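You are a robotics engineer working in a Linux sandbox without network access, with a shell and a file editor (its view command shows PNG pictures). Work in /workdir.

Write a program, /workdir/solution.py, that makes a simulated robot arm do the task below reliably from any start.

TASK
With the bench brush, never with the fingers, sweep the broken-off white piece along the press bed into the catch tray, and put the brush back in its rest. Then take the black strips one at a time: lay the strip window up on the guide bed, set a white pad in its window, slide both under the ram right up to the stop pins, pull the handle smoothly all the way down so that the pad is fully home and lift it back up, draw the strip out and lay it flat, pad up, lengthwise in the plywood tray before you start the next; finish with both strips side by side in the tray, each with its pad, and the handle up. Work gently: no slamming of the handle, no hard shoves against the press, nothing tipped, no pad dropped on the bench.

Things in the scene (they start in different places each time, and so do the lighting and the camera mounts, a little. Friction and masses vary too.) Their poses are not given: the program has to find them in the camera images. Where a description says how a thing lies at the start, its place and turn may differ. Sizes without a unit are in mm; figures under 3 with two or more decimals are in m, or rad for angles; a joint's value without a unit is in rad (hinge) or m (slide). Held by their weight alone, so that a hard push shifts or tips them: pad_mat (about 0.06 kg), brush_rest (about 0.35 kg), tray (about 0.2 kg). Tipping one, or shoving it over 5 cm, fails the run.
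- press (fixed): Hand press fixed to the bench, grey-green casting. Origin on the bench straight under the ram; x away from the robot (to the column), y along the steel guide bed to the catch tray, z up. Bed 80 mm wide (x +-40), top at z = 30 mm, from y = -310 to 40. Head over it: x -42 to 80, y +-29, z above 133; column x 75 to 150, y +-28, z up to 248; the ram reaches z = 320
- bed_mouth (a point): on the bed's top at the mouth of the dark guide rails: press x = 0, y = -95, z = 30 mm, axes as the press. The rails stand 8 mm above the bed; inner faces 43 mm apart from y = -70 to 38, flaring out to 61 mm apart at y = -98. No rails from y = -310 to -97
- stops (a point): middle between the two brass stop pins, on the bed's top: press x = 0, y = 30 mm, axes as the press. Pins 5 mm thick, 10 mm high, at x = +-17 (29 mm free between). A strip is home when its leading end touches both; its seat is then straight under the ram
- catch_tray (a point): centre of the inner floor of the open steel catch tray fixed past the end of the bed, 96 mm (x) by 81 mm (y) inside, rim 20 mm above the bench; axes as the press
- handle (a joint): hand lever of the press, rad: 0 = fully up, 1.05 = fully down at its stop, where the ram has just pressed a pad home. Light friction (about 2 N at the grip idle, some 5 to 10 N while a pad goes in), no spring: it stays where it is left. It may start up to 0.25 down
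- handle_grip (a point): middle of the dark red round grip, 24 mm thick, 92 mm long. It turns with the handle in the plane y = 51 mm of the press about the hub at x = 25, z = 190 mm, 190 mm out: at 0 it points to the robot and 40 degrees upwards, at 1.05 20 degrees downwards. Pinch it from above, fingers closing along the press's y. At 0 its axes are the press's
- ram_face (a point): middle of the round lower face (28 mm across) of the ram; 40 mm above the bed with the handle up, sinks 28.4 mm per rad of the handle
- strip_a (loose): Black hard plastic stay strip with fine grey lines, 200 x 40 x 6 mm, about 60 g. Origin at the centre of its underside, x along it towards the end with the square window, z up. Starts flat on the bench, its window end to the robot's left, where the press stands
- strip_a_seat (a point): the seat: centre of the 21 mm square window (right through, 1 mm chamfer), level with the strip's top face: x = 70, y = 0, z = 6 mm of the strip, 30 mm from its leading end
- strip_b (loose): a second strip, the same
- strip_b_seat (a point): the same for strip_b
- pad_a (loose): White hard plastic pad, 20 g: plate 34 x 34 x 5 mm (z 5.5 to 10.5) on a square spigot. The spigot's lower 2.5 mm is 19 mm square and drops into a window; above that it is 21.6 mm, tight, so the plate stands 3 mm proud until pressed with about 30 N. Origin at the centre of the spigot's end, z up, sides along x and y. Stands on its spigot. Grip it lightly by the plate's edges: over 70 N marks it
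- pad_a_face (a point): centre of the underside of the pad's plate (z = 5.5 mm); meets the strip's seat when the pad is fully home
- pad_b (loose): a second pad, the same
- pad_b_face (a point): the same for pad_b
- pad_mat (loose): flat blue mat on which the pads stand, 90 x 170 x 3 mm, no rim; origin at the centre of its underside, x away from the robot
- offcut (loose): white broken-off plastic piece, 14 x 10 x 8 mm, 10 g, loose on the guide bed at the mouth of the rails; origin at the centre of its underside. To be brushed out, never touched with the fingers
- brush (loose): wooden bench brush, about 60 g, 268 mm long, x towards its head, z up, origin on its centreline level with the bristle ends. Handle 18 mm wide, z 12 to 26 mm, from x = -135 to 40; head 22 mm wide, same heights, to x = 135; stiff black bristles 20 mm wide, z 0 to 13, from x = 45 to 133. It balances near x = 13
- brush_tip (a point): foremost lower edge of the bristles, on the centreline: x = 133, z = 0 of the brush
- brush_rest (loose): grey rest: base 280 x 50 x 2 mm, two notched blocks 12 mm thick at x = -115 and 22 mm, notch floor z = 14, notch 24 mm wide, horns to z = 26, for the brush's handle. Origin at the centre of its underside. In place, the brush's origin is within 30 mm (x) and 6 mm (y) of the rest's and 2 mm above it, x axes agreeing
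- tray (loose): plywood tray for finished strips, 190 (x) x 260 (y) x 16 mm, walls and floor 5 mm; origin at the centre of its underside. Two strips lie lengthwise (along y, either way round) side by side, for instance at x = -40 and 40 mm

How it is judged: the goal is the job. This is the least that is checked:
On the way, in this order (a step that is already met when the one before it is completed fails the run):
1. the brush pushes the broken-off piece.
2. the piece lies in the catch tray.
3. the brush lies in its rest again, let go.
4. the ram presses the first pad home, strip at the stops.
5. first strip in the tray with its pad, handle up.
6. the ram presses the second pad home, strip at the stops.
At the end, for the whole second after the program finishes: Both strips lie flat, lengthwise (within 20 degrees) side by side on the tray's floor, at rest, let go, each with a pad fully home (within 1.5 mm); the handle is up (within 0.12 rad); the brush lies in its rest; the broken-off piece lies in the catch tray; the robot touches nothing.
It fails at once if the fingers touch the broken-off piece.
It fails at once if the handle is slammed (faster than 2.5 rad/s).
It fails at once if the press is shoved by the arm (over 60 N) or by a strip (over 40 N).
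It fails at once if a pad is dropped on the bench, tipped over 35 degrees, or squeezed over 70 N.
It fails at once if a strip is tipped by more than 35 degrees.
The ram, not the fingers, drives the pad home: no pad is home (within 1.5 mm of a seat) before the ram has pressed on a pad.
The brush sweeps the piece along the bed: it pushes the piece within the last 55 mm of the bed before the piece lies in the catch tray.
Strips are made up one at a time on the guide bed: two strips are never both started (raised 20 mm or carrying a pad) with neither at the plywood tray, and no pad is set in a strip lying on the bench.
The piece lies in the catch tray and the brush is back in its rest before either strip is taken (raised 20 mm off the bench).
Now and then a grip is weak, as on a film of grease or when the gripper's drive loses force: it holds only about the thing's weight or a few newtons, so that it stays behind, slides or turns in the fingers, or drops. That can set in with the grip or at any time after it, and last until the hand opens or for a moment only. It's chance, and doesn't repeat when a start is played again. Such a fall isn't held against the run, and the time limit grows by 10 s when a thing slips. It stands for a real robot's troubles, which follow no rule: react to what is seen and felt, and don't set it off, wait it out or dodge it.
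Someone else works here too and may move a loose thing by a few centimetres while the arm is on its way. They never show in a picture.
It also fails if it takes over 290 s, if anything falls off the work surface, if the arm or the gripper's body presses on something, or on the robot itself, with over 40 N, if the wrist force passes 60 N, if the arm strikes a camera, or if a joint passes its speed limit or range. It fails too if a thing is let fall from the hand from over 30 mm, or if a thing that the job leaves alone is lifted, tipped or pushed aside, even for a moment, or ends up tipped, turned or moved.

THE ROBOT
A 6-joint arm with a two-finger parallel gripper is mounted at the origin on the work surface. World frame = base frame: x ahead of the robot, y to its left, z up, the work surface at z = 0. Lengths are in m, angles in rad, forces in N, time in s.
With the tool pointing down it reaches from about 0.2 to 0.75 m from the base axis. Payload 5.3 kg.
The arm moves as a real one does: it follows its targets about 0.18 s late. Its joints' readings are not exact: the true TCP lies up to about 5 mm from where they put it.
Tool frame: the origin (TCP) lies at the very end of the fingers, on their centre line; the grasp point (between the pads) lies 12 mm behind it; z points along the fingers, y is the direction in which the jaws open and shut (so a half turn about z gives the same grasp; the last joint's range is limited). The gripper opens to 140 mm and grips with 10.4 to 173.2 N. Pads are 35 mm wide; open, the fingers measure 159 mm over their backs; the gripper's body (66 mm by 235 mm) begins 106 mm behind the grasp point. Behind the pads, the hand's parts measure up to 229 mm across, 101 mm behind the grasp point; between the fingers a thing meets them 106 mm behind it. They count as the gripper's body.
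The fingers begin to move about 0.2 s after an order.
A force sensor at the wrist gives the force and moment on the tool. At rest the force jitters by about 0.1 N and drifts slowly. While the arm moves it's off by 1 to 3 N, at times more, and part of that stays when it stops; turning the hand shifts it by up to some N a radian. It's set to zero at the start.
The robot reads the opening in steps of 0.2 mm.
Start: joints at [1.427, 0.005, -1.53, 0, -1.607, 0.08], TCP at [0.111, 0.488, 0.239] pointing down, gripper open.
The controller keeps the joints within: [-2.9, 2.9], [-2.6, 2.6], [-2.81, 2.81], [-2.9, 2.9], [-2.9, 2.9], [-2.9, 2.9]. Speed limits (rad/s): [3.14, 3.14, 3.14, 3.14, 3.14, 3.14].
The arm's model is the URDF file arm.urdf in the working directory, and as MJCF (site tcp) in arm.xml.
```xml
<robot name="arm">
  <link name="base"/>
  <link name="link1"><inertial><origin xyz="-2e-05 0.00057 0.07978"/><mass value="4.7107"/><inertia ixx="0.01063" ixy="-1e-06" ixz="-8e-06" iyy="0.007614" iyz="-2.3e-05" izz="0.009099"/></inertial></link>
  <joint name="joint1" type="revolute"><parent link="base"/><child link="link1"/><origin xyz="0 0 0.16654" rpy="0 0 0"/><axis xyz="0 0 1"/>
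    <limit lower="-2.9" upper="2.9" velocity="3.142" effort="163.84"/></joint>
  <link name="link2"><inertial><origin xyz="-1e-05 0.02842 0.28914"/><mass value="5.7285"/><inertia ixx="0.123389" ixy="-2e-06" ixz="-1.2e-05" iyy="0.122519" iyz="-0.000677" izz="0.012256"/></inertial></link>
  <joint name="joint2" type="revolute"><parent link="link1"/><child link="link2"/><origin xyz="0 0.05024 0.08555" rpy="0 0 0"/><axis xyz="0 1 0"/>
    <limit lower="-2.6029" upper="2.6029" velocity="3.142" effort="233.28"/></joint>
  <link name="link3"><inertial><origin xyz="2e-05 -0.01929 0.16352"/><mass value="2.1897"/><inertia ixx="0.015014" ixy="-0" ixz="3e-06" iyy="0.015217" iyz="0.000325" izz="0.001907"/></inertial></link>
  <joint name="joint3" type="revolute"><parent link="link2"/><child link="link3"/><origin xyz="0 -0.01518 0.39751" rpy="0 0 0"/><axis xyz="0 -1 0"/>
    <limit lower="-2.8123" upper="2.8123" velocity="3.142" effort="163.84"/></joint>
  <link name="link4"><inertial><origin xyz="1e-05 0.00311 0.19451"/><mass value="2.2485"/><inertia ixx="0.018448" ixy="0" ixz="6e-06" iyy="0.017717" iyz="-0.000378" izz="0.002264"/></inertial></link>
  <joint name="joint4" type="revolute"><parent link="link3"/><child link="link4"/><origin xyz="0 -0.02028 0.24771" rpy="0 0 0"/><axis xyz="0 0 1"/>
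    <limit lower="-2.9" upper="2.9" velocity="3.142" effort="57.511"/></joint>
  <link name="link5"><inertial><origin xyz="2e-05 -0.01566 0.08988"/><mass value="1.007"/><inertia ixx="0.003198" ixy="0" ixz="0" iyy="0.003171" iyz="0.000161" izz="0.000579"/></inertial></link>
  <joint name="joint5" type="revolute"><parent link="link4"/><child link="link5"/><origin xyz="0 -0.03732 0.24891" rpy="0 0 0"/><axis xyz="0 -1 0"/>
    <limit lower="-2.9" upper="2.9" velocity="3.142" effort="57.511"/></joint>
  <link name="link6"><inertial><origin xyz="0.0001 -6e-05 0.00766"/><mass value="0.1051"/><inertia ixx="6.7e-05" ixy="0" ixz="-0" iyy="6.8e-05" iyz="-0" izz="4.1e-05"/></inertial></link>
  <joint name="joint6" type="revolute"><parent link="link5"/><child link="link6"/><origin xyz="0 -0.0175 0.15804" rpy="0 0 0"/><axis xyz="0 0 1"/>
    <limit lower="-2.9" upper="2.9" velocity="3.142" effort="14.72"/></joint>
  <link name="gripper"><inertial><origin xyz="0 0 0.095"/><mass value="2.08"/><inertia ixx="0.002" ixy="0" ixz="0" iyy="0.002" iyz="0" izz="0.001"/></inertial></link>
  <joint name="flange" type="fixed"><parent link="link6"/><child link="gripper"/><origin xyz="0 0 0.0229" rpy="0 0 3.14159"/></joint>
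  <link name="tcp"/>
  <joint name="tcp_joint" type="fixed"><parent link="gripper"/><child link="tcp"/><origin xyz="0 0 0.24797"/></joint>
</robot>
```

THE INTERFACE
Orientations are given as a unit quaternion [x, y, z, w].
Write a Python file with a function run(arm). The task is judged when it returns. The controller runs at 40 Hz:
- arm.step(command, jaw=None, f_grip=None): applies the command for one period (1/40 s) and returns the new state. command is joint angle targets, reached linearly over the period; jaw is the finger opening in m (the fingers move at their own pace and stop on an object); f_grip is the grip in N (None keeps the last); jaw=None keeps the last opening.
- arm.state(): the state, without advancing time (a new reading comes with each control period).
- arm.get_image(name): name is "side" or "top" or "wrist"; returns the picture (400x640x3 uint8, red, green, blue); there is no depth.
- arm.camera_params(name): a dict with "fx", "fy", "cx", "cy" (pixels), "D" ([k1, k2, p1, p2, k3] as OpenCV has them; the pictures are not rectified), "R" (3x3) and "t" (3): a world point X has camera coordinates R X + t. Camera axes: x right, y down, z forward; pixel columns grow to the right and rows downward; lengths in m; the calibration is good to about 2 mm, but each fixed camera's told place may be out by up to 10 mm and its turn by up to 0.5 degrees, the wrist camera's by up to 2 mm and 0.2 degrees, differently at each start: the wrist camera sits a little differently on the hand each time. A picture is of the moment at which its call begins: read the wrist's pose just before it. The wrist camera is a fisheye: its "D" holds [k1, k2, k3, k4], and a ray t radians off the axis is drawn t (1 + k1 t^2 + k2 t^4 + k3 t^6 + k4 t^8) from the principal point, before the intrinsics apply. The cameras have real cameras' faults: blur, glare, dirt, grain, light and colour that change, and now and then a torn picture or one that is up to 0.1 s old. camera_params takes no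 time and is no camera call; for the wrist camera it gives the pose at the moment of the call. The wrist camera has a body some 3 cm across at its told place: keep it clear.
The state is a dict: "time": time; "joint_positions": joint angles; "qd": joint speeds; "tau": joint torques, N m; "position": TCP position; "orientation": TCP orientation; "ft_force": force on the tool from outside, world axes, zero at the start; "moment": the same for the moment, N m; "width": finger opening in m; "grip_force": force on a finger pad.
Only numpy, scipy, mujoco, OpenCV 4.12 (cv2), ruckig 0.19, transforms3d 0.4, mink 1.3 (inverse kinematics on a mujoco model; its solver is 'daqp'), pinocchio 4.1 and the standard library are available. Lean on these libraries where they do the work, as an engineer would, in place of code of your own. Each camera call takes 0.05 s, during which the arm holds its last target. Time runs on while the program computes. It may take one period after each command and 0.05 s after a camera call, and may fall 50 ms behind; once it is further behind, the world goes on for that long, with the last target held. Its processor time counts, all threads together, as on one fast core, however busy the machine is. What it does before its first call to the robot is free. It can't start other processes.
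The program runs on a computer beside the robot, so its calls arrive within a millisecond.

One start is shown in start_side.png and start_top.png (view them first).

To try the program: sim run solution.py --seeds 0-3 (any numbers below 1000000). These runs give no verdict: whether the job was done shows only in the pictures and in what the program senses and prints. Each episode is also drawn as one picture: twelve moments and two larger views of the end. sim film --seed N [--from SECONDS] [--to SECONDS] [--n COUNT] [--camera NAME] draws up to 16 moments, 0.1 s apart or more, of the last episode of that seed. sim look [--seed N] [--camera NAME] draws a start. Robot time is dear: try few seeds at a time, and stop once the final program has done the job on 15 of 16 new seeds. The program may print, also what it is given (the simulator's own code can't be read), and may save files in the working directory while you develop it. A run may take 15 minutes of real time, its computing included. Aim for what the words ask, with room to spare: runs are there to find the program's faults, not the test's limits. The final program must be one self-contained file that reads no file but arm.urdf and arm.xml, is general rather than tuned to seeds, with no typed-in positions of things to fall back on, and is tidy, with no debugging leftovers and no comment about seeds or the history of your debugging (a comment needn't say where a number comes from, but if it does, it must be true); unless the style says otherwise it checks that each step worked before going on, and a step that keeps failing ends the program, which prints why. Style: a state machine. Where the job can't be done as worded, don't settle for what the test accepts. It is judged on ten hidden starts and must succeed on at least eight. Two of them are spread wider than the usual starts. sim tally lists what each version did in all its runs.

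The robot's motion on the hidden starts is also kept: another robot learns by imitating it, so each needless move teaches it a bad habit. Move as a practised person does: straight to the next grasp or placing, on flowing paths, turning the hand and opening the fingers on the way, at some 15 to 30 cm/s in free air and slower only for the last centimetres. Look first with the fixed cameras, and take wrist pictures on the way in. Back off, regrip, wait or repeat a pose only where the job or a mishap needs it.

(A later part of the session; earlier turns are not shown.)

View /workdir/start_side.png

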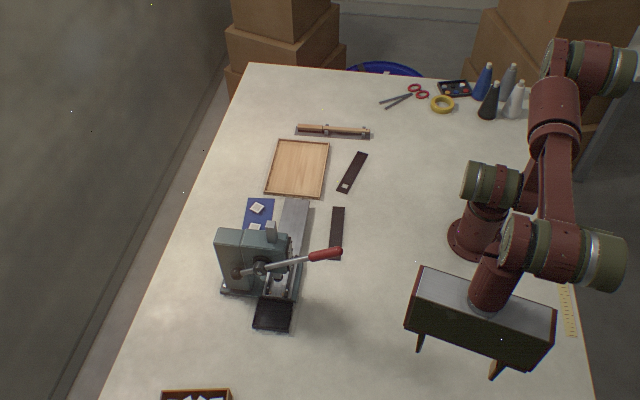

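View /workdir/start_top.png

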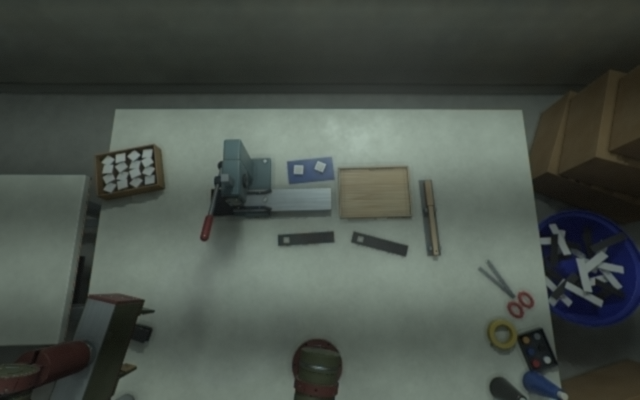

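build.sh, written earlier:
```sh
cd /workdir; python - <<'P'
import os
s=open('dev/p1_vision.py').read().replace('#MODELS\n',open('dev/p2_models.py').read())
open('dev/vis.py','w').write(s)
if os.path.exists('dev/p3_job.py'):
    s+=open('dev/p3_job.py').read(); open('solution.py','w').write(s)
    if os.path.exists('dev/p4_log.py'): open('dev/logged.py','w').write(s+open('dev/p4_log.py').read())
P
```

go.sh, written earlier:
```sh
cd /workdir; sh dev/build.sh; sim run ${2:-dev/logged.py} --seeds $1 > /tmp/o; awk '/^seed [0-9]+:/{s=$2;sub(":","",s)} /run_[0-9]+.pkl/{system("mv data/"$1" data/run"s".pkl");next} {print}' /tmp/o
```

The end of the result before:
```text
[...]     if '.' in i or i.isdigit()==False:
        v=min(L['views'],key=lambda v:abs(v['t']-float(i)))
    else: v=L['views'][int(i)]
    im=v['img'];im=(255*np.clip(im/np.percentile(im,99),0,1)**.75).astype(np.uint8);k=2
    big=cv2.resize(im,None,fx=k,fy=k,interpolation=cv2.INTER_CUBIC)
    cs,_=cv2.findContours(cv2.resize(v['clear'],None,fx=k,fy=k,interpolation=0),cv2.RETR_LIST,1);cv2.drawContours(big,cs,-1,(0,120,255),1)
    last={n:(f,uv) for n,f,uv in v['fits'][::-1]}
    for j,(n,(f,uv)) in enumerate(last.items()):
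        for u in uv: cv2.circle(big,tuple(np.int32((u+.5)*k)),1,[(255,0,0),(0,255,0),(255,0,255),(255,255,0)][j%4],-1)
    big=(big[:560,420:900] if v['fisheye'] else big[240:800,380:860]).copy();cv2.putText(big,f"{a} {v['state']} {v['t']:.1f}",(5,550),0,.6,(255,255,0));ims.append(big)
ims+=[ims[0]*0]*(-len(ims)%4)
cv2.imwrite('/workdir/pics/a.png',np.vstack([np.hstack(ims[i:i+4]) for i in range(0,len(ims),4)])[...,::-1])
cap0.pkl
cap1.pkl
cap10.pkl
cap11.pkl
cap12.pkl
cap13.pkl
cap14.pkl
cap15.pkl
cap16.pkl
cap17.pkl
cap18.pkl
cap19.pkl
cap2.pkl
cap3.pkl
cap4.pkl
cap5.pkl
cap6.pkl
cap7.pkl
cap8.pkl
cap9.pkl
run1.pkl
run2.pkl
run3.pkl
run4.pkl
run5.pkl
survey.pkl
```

```bash
cd /workdir && cat > /tmp/e.py <<'EOF'
import sys;sys.path.insert(0,'/workdir/dev');from ed import edit
edit('p1_vision.py','from scipy.ndimage import median_filter\n','')
edit('p2_models.py','MAT = Model(','PIECE = Model("shade", 2.5, rectangle(7, 5, 8, 1))\nPIECE_IN_GLARE = Model("shade", 2.5, rectangle(7, 5, 8, -1))\nMAT = Model(')
edit('p3_job.py',('    def find_piece(','    def find_grip('),'''    def find_piece(self, view, anywhere):
        """The broken-off piece's (x, y) in the press's frame, or None. It is sought at the mouth or all along the lane."""
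        middle, reach = (-0.065, (0.014, 0.045)) if anywhere else (-0.080, (0.010, 0.020))
        guess = self.press.pose @ frame(0, middle, BED)
        score, pose = max((view.search(model, guess, reach, turns(90, 15)[1:], MM)[0] for model in (PIECE, PIECE_IN_GLARE)),
                          key=lambda found: found[0])
        return tuple(self.in_press(pose)[:2]) if score > 0.13 else None

''')
EOF
python /tmp/e.py; sh dev/build.sh; grep -n "def take_brush" -A18 solution.py
cat > dev/survey.py <<'EOF'
exec(open('dev/off.py').read())
import pickle,time
class R:
    def __init__(s,d): s.d=d
    def fixed_look(s,n,c=1): return View(np.median(s.d[n][1],0),s.d[n][0])
    def calibrate_wrist(s): pass
_s=View.search;SC=[]
def se(v,m,*a,**k):
    r=_s(v,m,*a,**k);SC.append(r[-1][0]);return r
View.search=se
ims=[]
for s in range(20):
    d=pickle.load(open(f'data/cap{s}.pkl','rb'));j=Job(R(d));SC.clear();t0=time.process_time()
    try: j.survey()
    except Exception as e: print(s,'FAIL',e,np.round(SC,2));continue
    print(s,np.round(SC,2),'%.2f'%(time.process_time()-t0),np.round((j.press_from_side-j.press_from_top)[:2,3]*1e3))
    v=j.robot.fixed_look('top');big=cv2.resize(v.image.astype(np.uint8),None,fx=1.5,fy=1.5)
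    for t in j.others():
        for u in v.project(apply(t.pose,t.model.points)): cv2.circle(big,tuple(np.int32((u+.5)*1.5)),1,(255,0,0),-1)
    ims.append(big[190:490,240:720])
ims+=[ims[0]*0]*(-len(ims)%4)
cv2.imwrite('pics/a.png',np.vstack([np.hstack(ims[i:i+4]) for i in range(0,len(ims),4)])[...,::-1])
EOF
python dev/survey.py
```

View /workdir/pics/a.png

```text
1062:    def take_brush(self):
1063-        self.retake = self.take_brush
1064-
1065-        def observe(view):
1066-            if gap(self.brush.pose, self.rest.pose) < 0.04:
1067-                self.locate(view, self.rest, [self.brush])
1068-            return self.locate(view, self.brush)
1069-
1070-        hand = self.reach_for(self.brush, [BRUSH_GRASP], 0.040, observe)
1071-        self.astray = not self.brush_in_rest()
1072-        if self.astray:     # it gets a true grip only out of its rest, so it goes there first
1073-            self.robot.go(raised(hand, 0.012), NEAR)
1074-            if self.robot.feel(DOWN, 0.014, 0.012):
1075-                self.robot.go(raised(self.robot.goal_frame, MM), NEAR)
1076-        else:
1077-            self.robot.go(hand, NEAR)
1078-        self.take(22)
1079-        return self.return_brush if self.swept or self.astray else self.sweep
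1080-
0 [0.5  0.42 0.19 0.57 0.6  0.58 0.58 0.34] 0.58 [-15.   9.]
1 [0.48 0.42 0.24 0.57 0.64 0.58 0.59 0.39] 0.45 [  3. -15.]
2 [0.52 0.47 0.26 0.54 0.63 0.5  0.62 0.38] 0.45 [ 4. 11.]
3 [0.49 0.42 0.25 0.56 0.65 0.57 0.57 0.44] 0.52 [2. 3.]
4 [0.44 0.37 0.23 0.56 0.64 0.56 0.59 0.38] 0.55 [2. 8.]
5 [0.6  0.59 0.3  0.56 0.65 0.56 0.63 0.4 ] 0.55 [0. 5.]
6 [0.42 0.38 0.23 0.55 0.61 0.49 0.59 0.36] 0.35 [6. 9.]
7 [0.54 0.5  0.33 0.59 0.61 0.57 0.63 0.4 ] 0.54 [4. 8.]
8 [0.51 0.42 0.27 0.57 0.65 0.52 0.61 0.4 ] 0.50 [-8. -4.]
9 [0.48 0.44 0.31 0.48 0.61 0.47 0.63 0.36] 0.46 [-14.  17.]
10 [0.38 0.31 0.28 0.55 0.65 0.53 0.57 0.41] 0.47 [-4. 18.]
11 [0.43 0.34 0.23 0.47 0.6  0.5  0.59 0.46] 0.45 [22.  2.]
12 [0.43 0.42 0.31 0.57 0.65 0.5  0.62 0.41] 0.45 [ 0. -1.]
13 [0.53 0.45 0.29 0.54 0.61 0.51 0.61 0.42] 0.46 [-18.  -6.]
14 [0.57 0.5  0.29 0.49 0.62 0.53 0.56 0.36] 0.48 [ 10. -11.]
15 [0.48 0.44 0.36 0.56 0.64 0.54 0.62 0.41] 0.48 [-6.  3.]
16 [0.53 0.42 0.26 0.52 0.61 0.46 0.62 0.4 ] 0.46 [15. -0.]
17 [0.5  0.46 0.31 0.59 0.67 0.53 0.62 0.38] 0.47 [ 10. -11.]
18 [0.53 0.45 0.22 0.57 0.66 0.53 0.63 0.37] 0.48 [-5. 16.]
19 [0.48 0.43 0.29 0.56 0.65 0.52 0.62 0.4 ] 0.46 [ 6. -6.]
```

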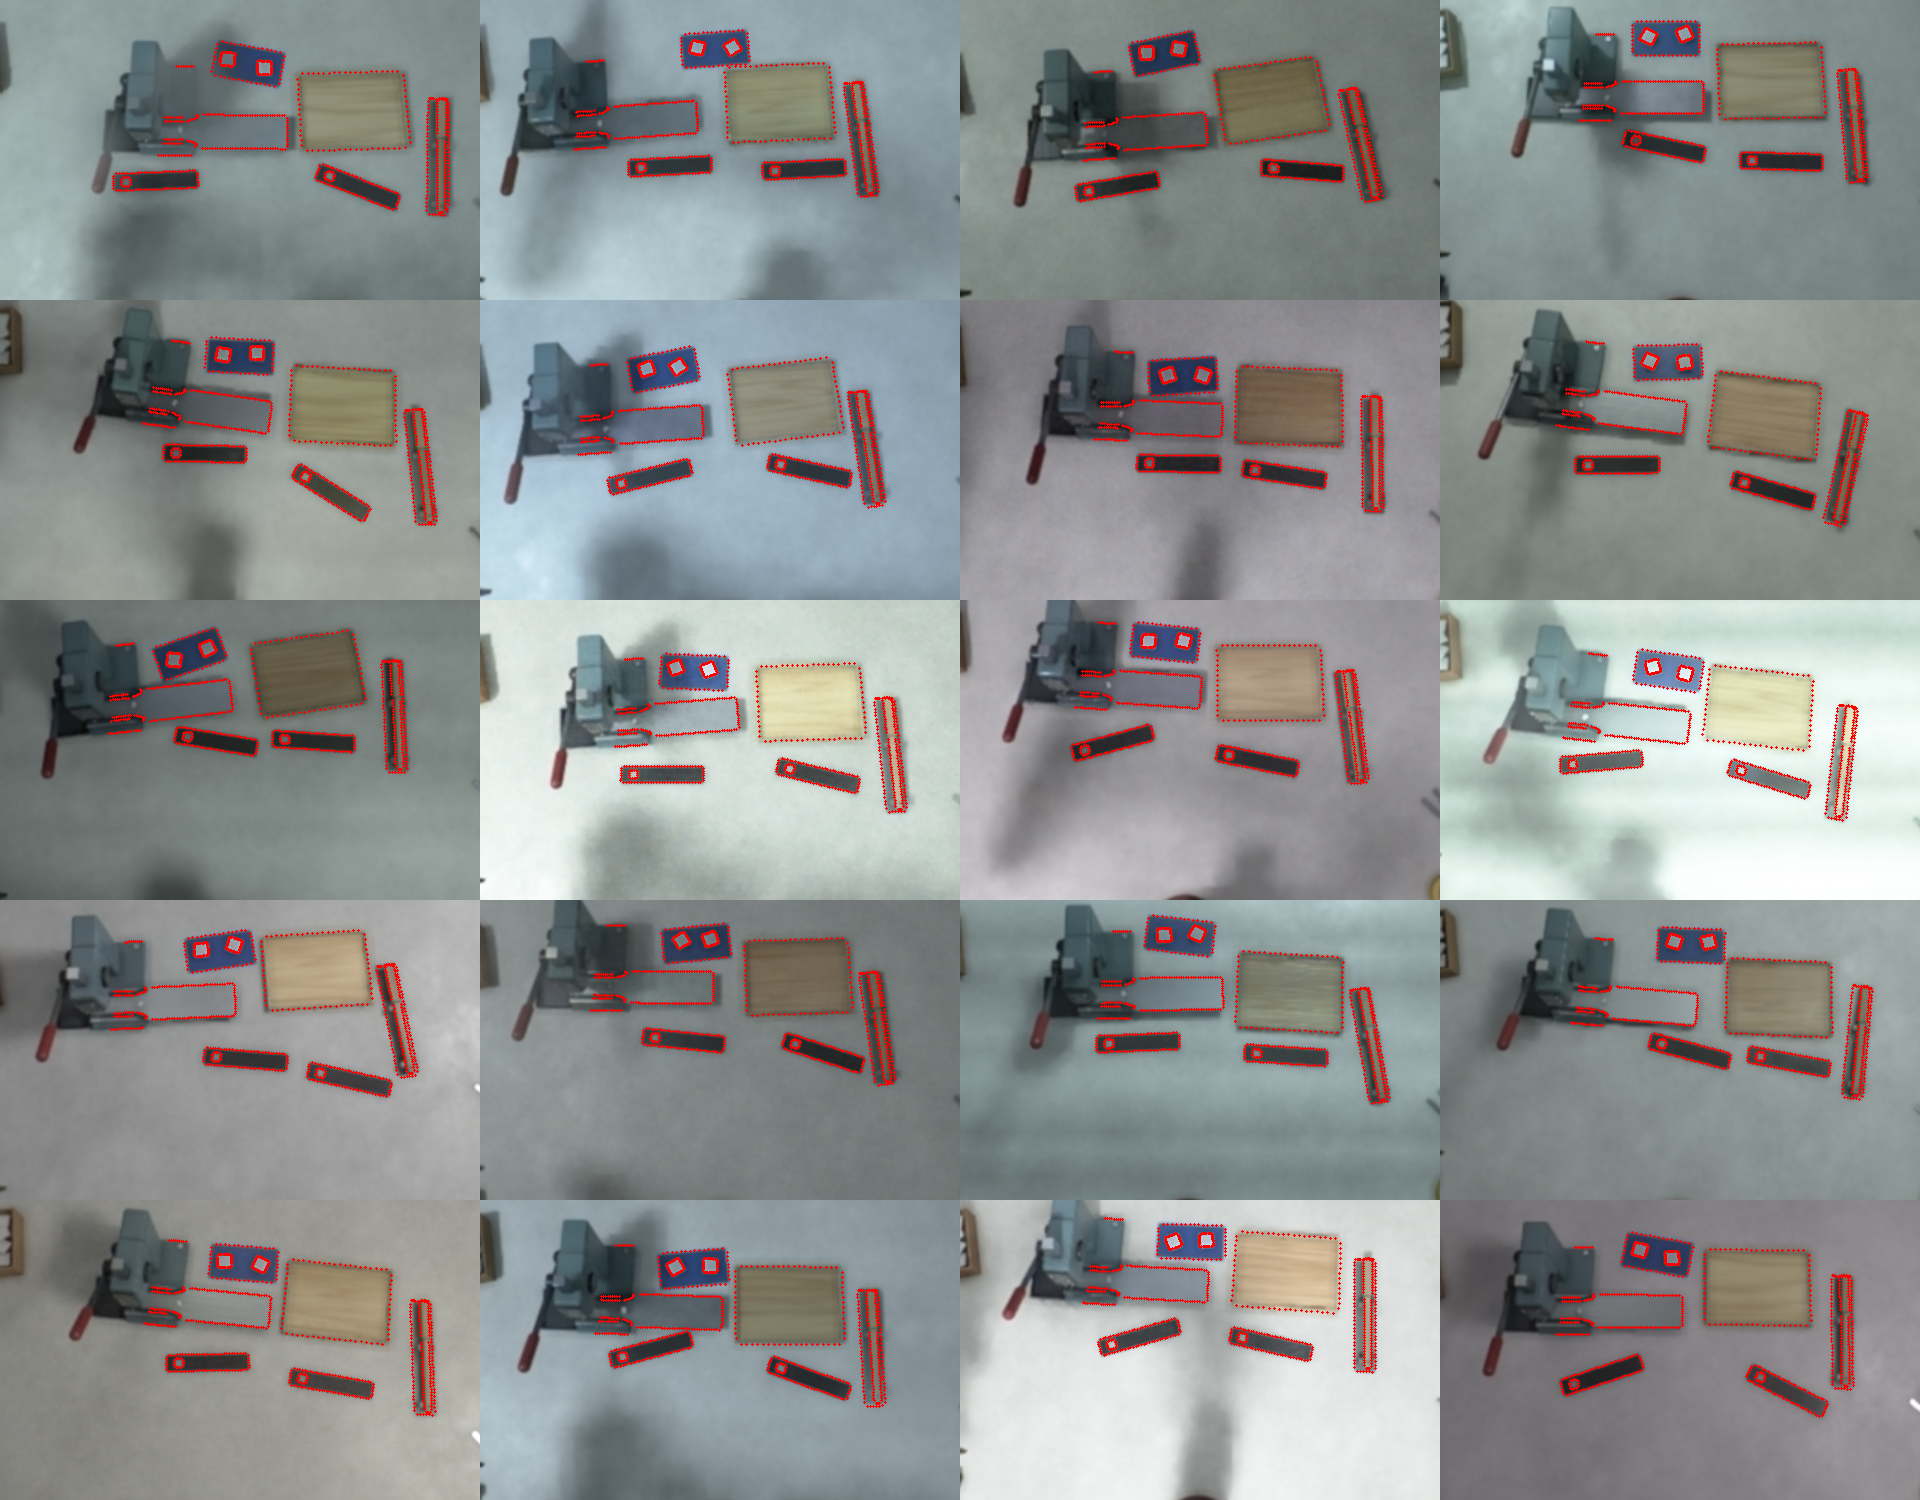

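```bash
cd /workdir && sh dev/go.sh 2-5; python dev/sum.py 2 3 4 5
```

```text
seed 2: ran (77.02 s, 0.39 s of it while the program computed)
  peaks (forces smoothed over 0.04 s; joint_speed as a share of its limit): {'wrist_N': 22.58, 'joint_speed': 0.49}; upsets: ['strip_a was moved 19 mm at 3.2 s']
  printed:
    75.5 Done: the bed is swept and both strips lie in the tray with their pads pressed home.
seed 3: ran (75.11 s, 0.43 s of it while the program computed)
  peaks (forces smoothed over 0.04 s; joint_speed as a share of its limit): {'wrist_N': 24.58, 'joint_speed': 0.48}; upsets: ['strip_a was moved 25 mm at 2.8 s']
  printed:
    73.6 Done: the bed is swept and both strips lie in the tray with their pads pressed home.
seed 4: ran (76.08 s, 0.45 s of it while the program computed)
  peaks (forces smoothed over 0.04 s; joint_speed as a share of its limit): {'wrist_N': 23.04, 'joint_speed': 0.48}
  printed:
    74.6 Done: the bed is swept and both strips lie in the tray with their pads pressed home.
seed 5: ran (78.97 s, 0.49 s of it while the program computed)
  peaks (forces smoothed over 0.04 s; joint_speed as a share of its limit): {'wrist_N': 28.74, 'joint_speed': 0.48}
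  printed:
    62.1 take_handle: the hand bumped into something; trying again.
    77.5 Done: the bed is swept and both strips lie in the tray with their pads pressed home.
seed 2 drawn, picture: /workdir/pics/film_33_2.png
seed 3 drawn, picture: /workdir/pics/film_33_3.png
seed 4 drawn, picture: /workdir/pics/film_33_4.png
seed 5 drawn, picture: /workdir/pics/film_33_5.png
4 run
--2: 76s views 59 fix -1.2 -0.7 -0.6 floor -1.85 -2.49 -1.79 -2.16 | high -0.04 -0.13 -0.64 -0.00 0.02 -0.37 -0.11 0.05
    home 0.0 -69.8 30.0 -0.1 -70.4 30.0 | handle 0.136 0.005 0.004 0.014 | swing True 1.018 dy -0.3 False 0.010 dy -0.3 True 1.012 dy 0.0 False -0.001 dy 0.0
    piece [  2. -70.] [  0. -69.] spots 0.68 NONE  pressfail 
    F return_brush 13 take_strip 12 take_handle 14 pull_handle 21 lift_handle 24
--3: 74s views 56 fix 0.4 -0.4 0.3 floor -1.84 -2.58 -1.80 -2.63 | high -0.08 -0.03 -0.74 -0.07 -0.03 -0.83 -0.03 -0.01
    home -0.1 -70.1 30.0 -0.0 -69.9 30.0 | handle 0.160 -0.004 -0.006 0.023 | swing True 0.968 dy 0.7 True -0.010 dy 0.7 True 1.035 dy 0.3 False 0.025 dy 0.3
    piece [ -3. -76.] [ -3. -76.] spots 0.76 NONE  pressfail 
    F return_brush 12 take_strip 10 slide_in 12 take_handle 13 pull_handle 21 lift_handle 26
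--4: 75s views 60 fix 0.7 -0.5 -1.6 floor -1.83 -2.46 -1.82 -2.57 | high -0.07 -0.01 -0.63 -0.04 -0.09 -0.76 -0.06 0.03
    home -0.0 -70.3 30.0 -0.0 -69.9 30.0 | handle 0.150 -0.004 -0.006 -0.012 | swing True 1.000 dy 1.5 False -0.010 dy 1.5 True 1.023 dy 1.8 False 0.020 dy 1.8
    piece [  1. -77.] [  1. -77.] spots 0.56 NONE  pressfail 
    F return_brush 12 take_strip 12 lay_strip 8 slide_in 11 take_handle 15 pull_handle 22 lift_handle 24
--5: 77s views 58 fix 1.8 -0.9 -1.3 floor -1.85 -2.53 -1.78 -2.58 | high -0.06 -0.20 -0.69 -0.08 0.02 -0.79 -0.10 0.09
    home 0.0 -69.9 30.0 -0.0 -70.4 30.0 | handle 0.182 0.009 0.008 0.007 0.007 | swing True 1.012 dy -0.3 False 0.002 dy -0.3 True 1.013 dy -0.0 False 0.003 dy -0.0
    piece [ -3. -78.] [ -3. -77.] spots 0.70 NONE  pressfail 
    F return_brush 13 take_strip 13 slide_in 11 take_handle 40 pull_handle 18 lift_handle 25 stow 9 recover 19
```

View /workdir/pics/film_33_3.png

```bash
cd /workdir && python dev/log.py 5 | awk '$1>57 && $1<68'; python dev/tk.py 5 60.5 62.6 2; python dev/log.py 3 | grep -B12 -A3 "swing True 0.968"
```

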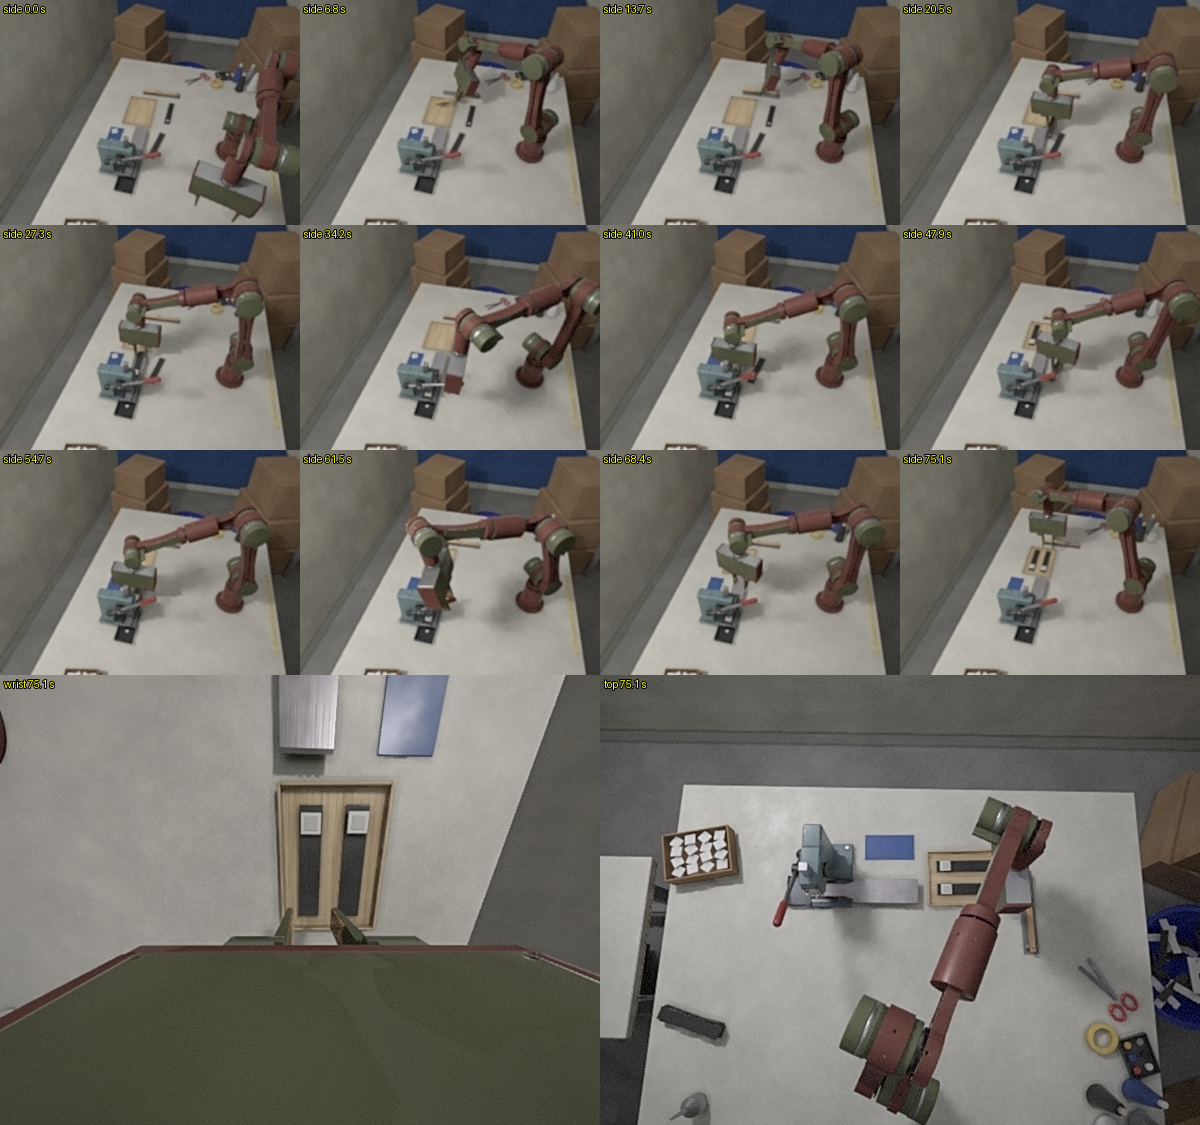

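```text
 58.61     feel True (516.2 193.7 28.6 y88.40 p0.06)
 58.86     home (-0.0 -70.4 30.0 y89.95 p-0.00)
 58.86 == take_handle
 59.91   view 48 ('side',)
 59.91     handle 0.008
 61.13   view 49 ()
 61.13     gripy 3.9
 62.11 ** take_handle: the hand bumped into something; trying again.
 62.51 == recover
 63.98 == take_handle
 63.98   view 50 ('side',)
 63.98     handle 0.007
 64.63   view 51 ()
 64.63     gripy -0.0
 65.71 == pull_handle
60.51 take_han [399.7 282.7 334.3] [10.7  9.9] err [  3.1 -15.3 -17.2] F [0.1 0.2 0.6] w 60.0 g 0.0
60.56 take_han [398.4 291.1 344.9] [ 7.6 10.3] err [  3.0 -15.4 -16.7] F [-0.0 -0.2 -0.2] w 60.0 g 0.0
60.61 take_han [397.5 300.0 354.3] [ 4.8 10.7] err [  2.5 -15.8 -15.3] F [0.8 0.8 1.9] w 60.0 g 0.0
60.66 take_han [397.2 309.6 362.0] [ 2.5 11.2] err [  1.8 -16.7 -12.8] F [ 0.6 -1.2  1.7] w 60.0 g 0.0
60.71 take_han [397.4 320.1 367.9] [ 0.7 11.6] err [  0.9 -18.1  -9.8] F [ 0.3 -1.5  1.9] w 60.0 g 0.0
60.76 take_han [398.3 331.4 372.0] [-0.5 12.1] err [ -0.0 -19.5  -6.6] F [ 0.4 -1.6  1.8] w 60.0 g 0.0
60.81 take_han [399.6 343.0 374.4] [-1.2 12.5] err [ -0.9 -20.4  -3.4] F [ 0.6 -2.0  1.2] w 60.0 g 0.0
60.86 take_han [401.2 354.4 375.3] [-1.5 12.9] err [ -1.5 -20.6  -0.6] F [ 0.1 -0.9  0.8] w 60.0 g 0.0
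60.91 take_han [402.9 365.2 375.4] [-1.5 13.3] err [ -1.9 -19.9   1.2] F [ 0.4 -1.1  1.5] w 60.0 g 0.0
60.96 take_han [404.5 375.0 375.3] [-1.5 13.7] err [ -1.9 -18.6   2.2] F [ 0.3 -0.7  1.1] w 60.0 g 0.0
61.01 take_han [405.8 383.0 374.3] [-1.5 13.9] err [ -1.7 -16.3   3.2] F [-0.0  0.9  0.9] w 60.0 g 0.0
61.06 take_han [406.8 388.8 371.6] [-1.5 14.2] err [ -1.2 -13.0   5.1] F [0.6 0.7 1.4] w 60.0 g 0.0
61.11 take_han [407.3 392.3 367.3] [-1.5 14.3] err [-0.6 -9.2  7.2] F [-0.3  1.4  1.5] w 60.0 g 0.0
61.21 take_han [407.6 394.8 356.9] [-1.5 14.4] err [-1.0 -4.8 10.5] F [ 0.2 -0.1  0.6] w 60.0 g 0.0
61.26 take_han [407.2 396.1 350.2] [-1.5 14.4] err [ 0.1 -3.6 13.3] F [ 0.2 -1.7  6.8] w 60.0 g 0.0
61.31 take_han [406.3 397.5 341.7] [-1.5 14.4] err [ 1.0 -2.4 14.2] F [ 2.1 -0.2  0.8] w 60.0 g 0.0
61.36 take_han [405.2 398.2 332.6] [-1.5 14.4] err [ 1.3 -1.0 14.8] F [0.4 0.6 0.5] w 60.0 g 0.0
61.41 take_han [403.9 398.3 324.4] [-1.5 14.4] err [ 1.6 -0.0 14.1] F [ 0.9  0.4 -0.4] w 60.0 g 0.0
61.46 take_han [402.7 398.4 318.0] [-1.5 14.4] err [ 1.8  0.1 11.9] F [ 0.1  0.8 -1.6] w 60.0 g 0.0
61.51 take_han [401.4 398.4 312.8] [-1.5 14.4] err [ 1.9 -0.1  9.8] F [ 0.3 -0.4 -1.2] w 60.0 g 0.0
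61.56 take_han [400.2 398.4 307.9] [-1.5 14.4] err [ 2.0 -0.3  8.5] F [ 1.1 -0.6 -0.5] w 60.0 g 0.0
61.61 take_han [399.0 398.5 303.1] [-1.5 14.4] err [ 2.0 -0.4  8.1] F [ 0.2 -0.4  0.5] w 60.0 g 0.0
61.66 take_han [397.8 398.5 298.7] [-1.5 14.4] err [ 1.9 -0.4  7.6] F [ 1.0 -0.3 -0.4] w 60.0 g 0.0
61.71 take_han [397.1 398.5 295.6] [-1.5 14.4] err [ 1.5 -0.4  6.1] F [ 0.1 -0.1 -0.7] w 60.0 g 0.0
61.76 take_han [396.7 398.5 294.2] [-1.5 14.4] err [ 1.0 -0.4  3.7] F [-0.2 -0.4 -1.2] w 60.0 g 0.0
61.81 take_han [396.6 398.5 293.9] [-1.5 14.4] err [ 0.7 -0.4  1.4] F [ 0.2 -0.4 -1.0] w 60.0 g 0.0
61.86 take_han [396.6 398.5 293.9] [-1.5 14.4] err [ 0.6 -0.5  0.2] F [ 0.6 -0.6 -0.7] w 60.0 g 0.0
61.91 take_han [396.6 398.5 293.9] [-1.5 14.4] err [ 0.5 -0.5 -0.1] F [ 0.8 -0.6 -0.4] w 60.0 g 0.0
61.96 take_han [396.6 398.5 293.9] [-1.5 14.4] err [ 0.5 -0.4 -0.1] F [ 0.7 -0.4 -0.1] w 60.0 g 0.0
62.01 take_han [396.6 398.5 293.9] [-1.5 14.4] err [ 0.5 -0.4 -0.0] F [ 0.7 -0.4 -0.0] w 53.4 g 0.0
62.06 take_han [396.6 398.5 293.9] [-1.5 14.4] err [ 0.4 -0.3  0.1] F [ 0.5 -0.5 -0.0] w 41.4 g 0.0
62.13 take_han [397.0 396.9 293.9] [-1.6 14.3] err [-0.1 -1.8 -0.1] F [ -6.3 -39.7   3.6] w 25.2 g 18.6
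62.18 take_han [396.9 397.4 293.9] [-1.6 14.3] err [ 0.1 -3.2 -0.0] F [-0.3 -8.8 -2.9] w 23.9 g 18.1
62.23 take_han [396.7 398.1 293.9] [-1.6 14.3] err [ 0.3 -3.9 -0.0] F [ -1.3 -10.4  -0.3] w 23.9 g 18.0
62.28 take_han [396.6 398.5 293.9] [-1.5 14.4] err [ 0.4 -4.3  0.0] F [ -0.8 -10.6  -0.0] w 23.9 g 18.0
62.33 take_han [396.6 398.5 293.9] [-1.5 14.4] err [ 0.4 -4.3  0.0] F [  1.9 -13.1  -0.1] w 23.9 g 18.0
62.38 take_han [396.6 398.5 293.9] [-1.5 14.4] err [ 0.4 -4.3 -0.0] F [  2.7 -14.5  -1.5] w 23.9 g 18.0
62.43 take_han [396.6 398.5 293.9] [-1.5 14.4] err [ 0.4 -4.3 -0.0] F [  3.7 -15.5  -1.9] w 23.9 g 18.0
62.48 take_han [396.6 398.5 293.9] [-1.5 14.4] err [ 0.3 -4.2  0.0] F [  2.2 -17.8  -2.3] w 23.9 g 18.0
62.53 recover [396.6 398.5 293.9] [-1.5 14.4] err [ 0.4 -4.2 -0.0] F [  3.5 -17.4  -2.3] w 23.9 g 18.0
62.58 recover [396.6 398.5 293.9] [-1.5 14.4] err [ 0.3 -4.2 -0.0] F [  3.9 -17.5  -2.5] w 23.9 g 18.0
 27.36     find PADDED_STRIP ('(551.3 55.3 27.4 y90.46 p-0.00)', 's0.65 v1.00 sc0.36')
 27.81     feel False (551.5 -21.5 29.8 y90.62 p0.10)
 28.18     held (76.0 0.0 -1.0 y0.00 p-0.11) w 39.9
 28.18 == slide_in
 30.16     feel True (548.8 123.8 29.6 y90.73 p0.12)
 30.41     home (-0.1 -70.1 30.0 y89.98 p-0.00)
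 30.41 == take_handle
 31.46   view 31 ('side',)
 31.46     handle 0.160
 32.68   view 32 ()
 32.68     gripy 0.7
 33.76 == pull_handle
 35.56     swing True 0.968 dy 0.7
 35.56 == lift_handle
 36.98     swing True -0.010 dy 0.7
 38.03   view 33 ('side',)
```

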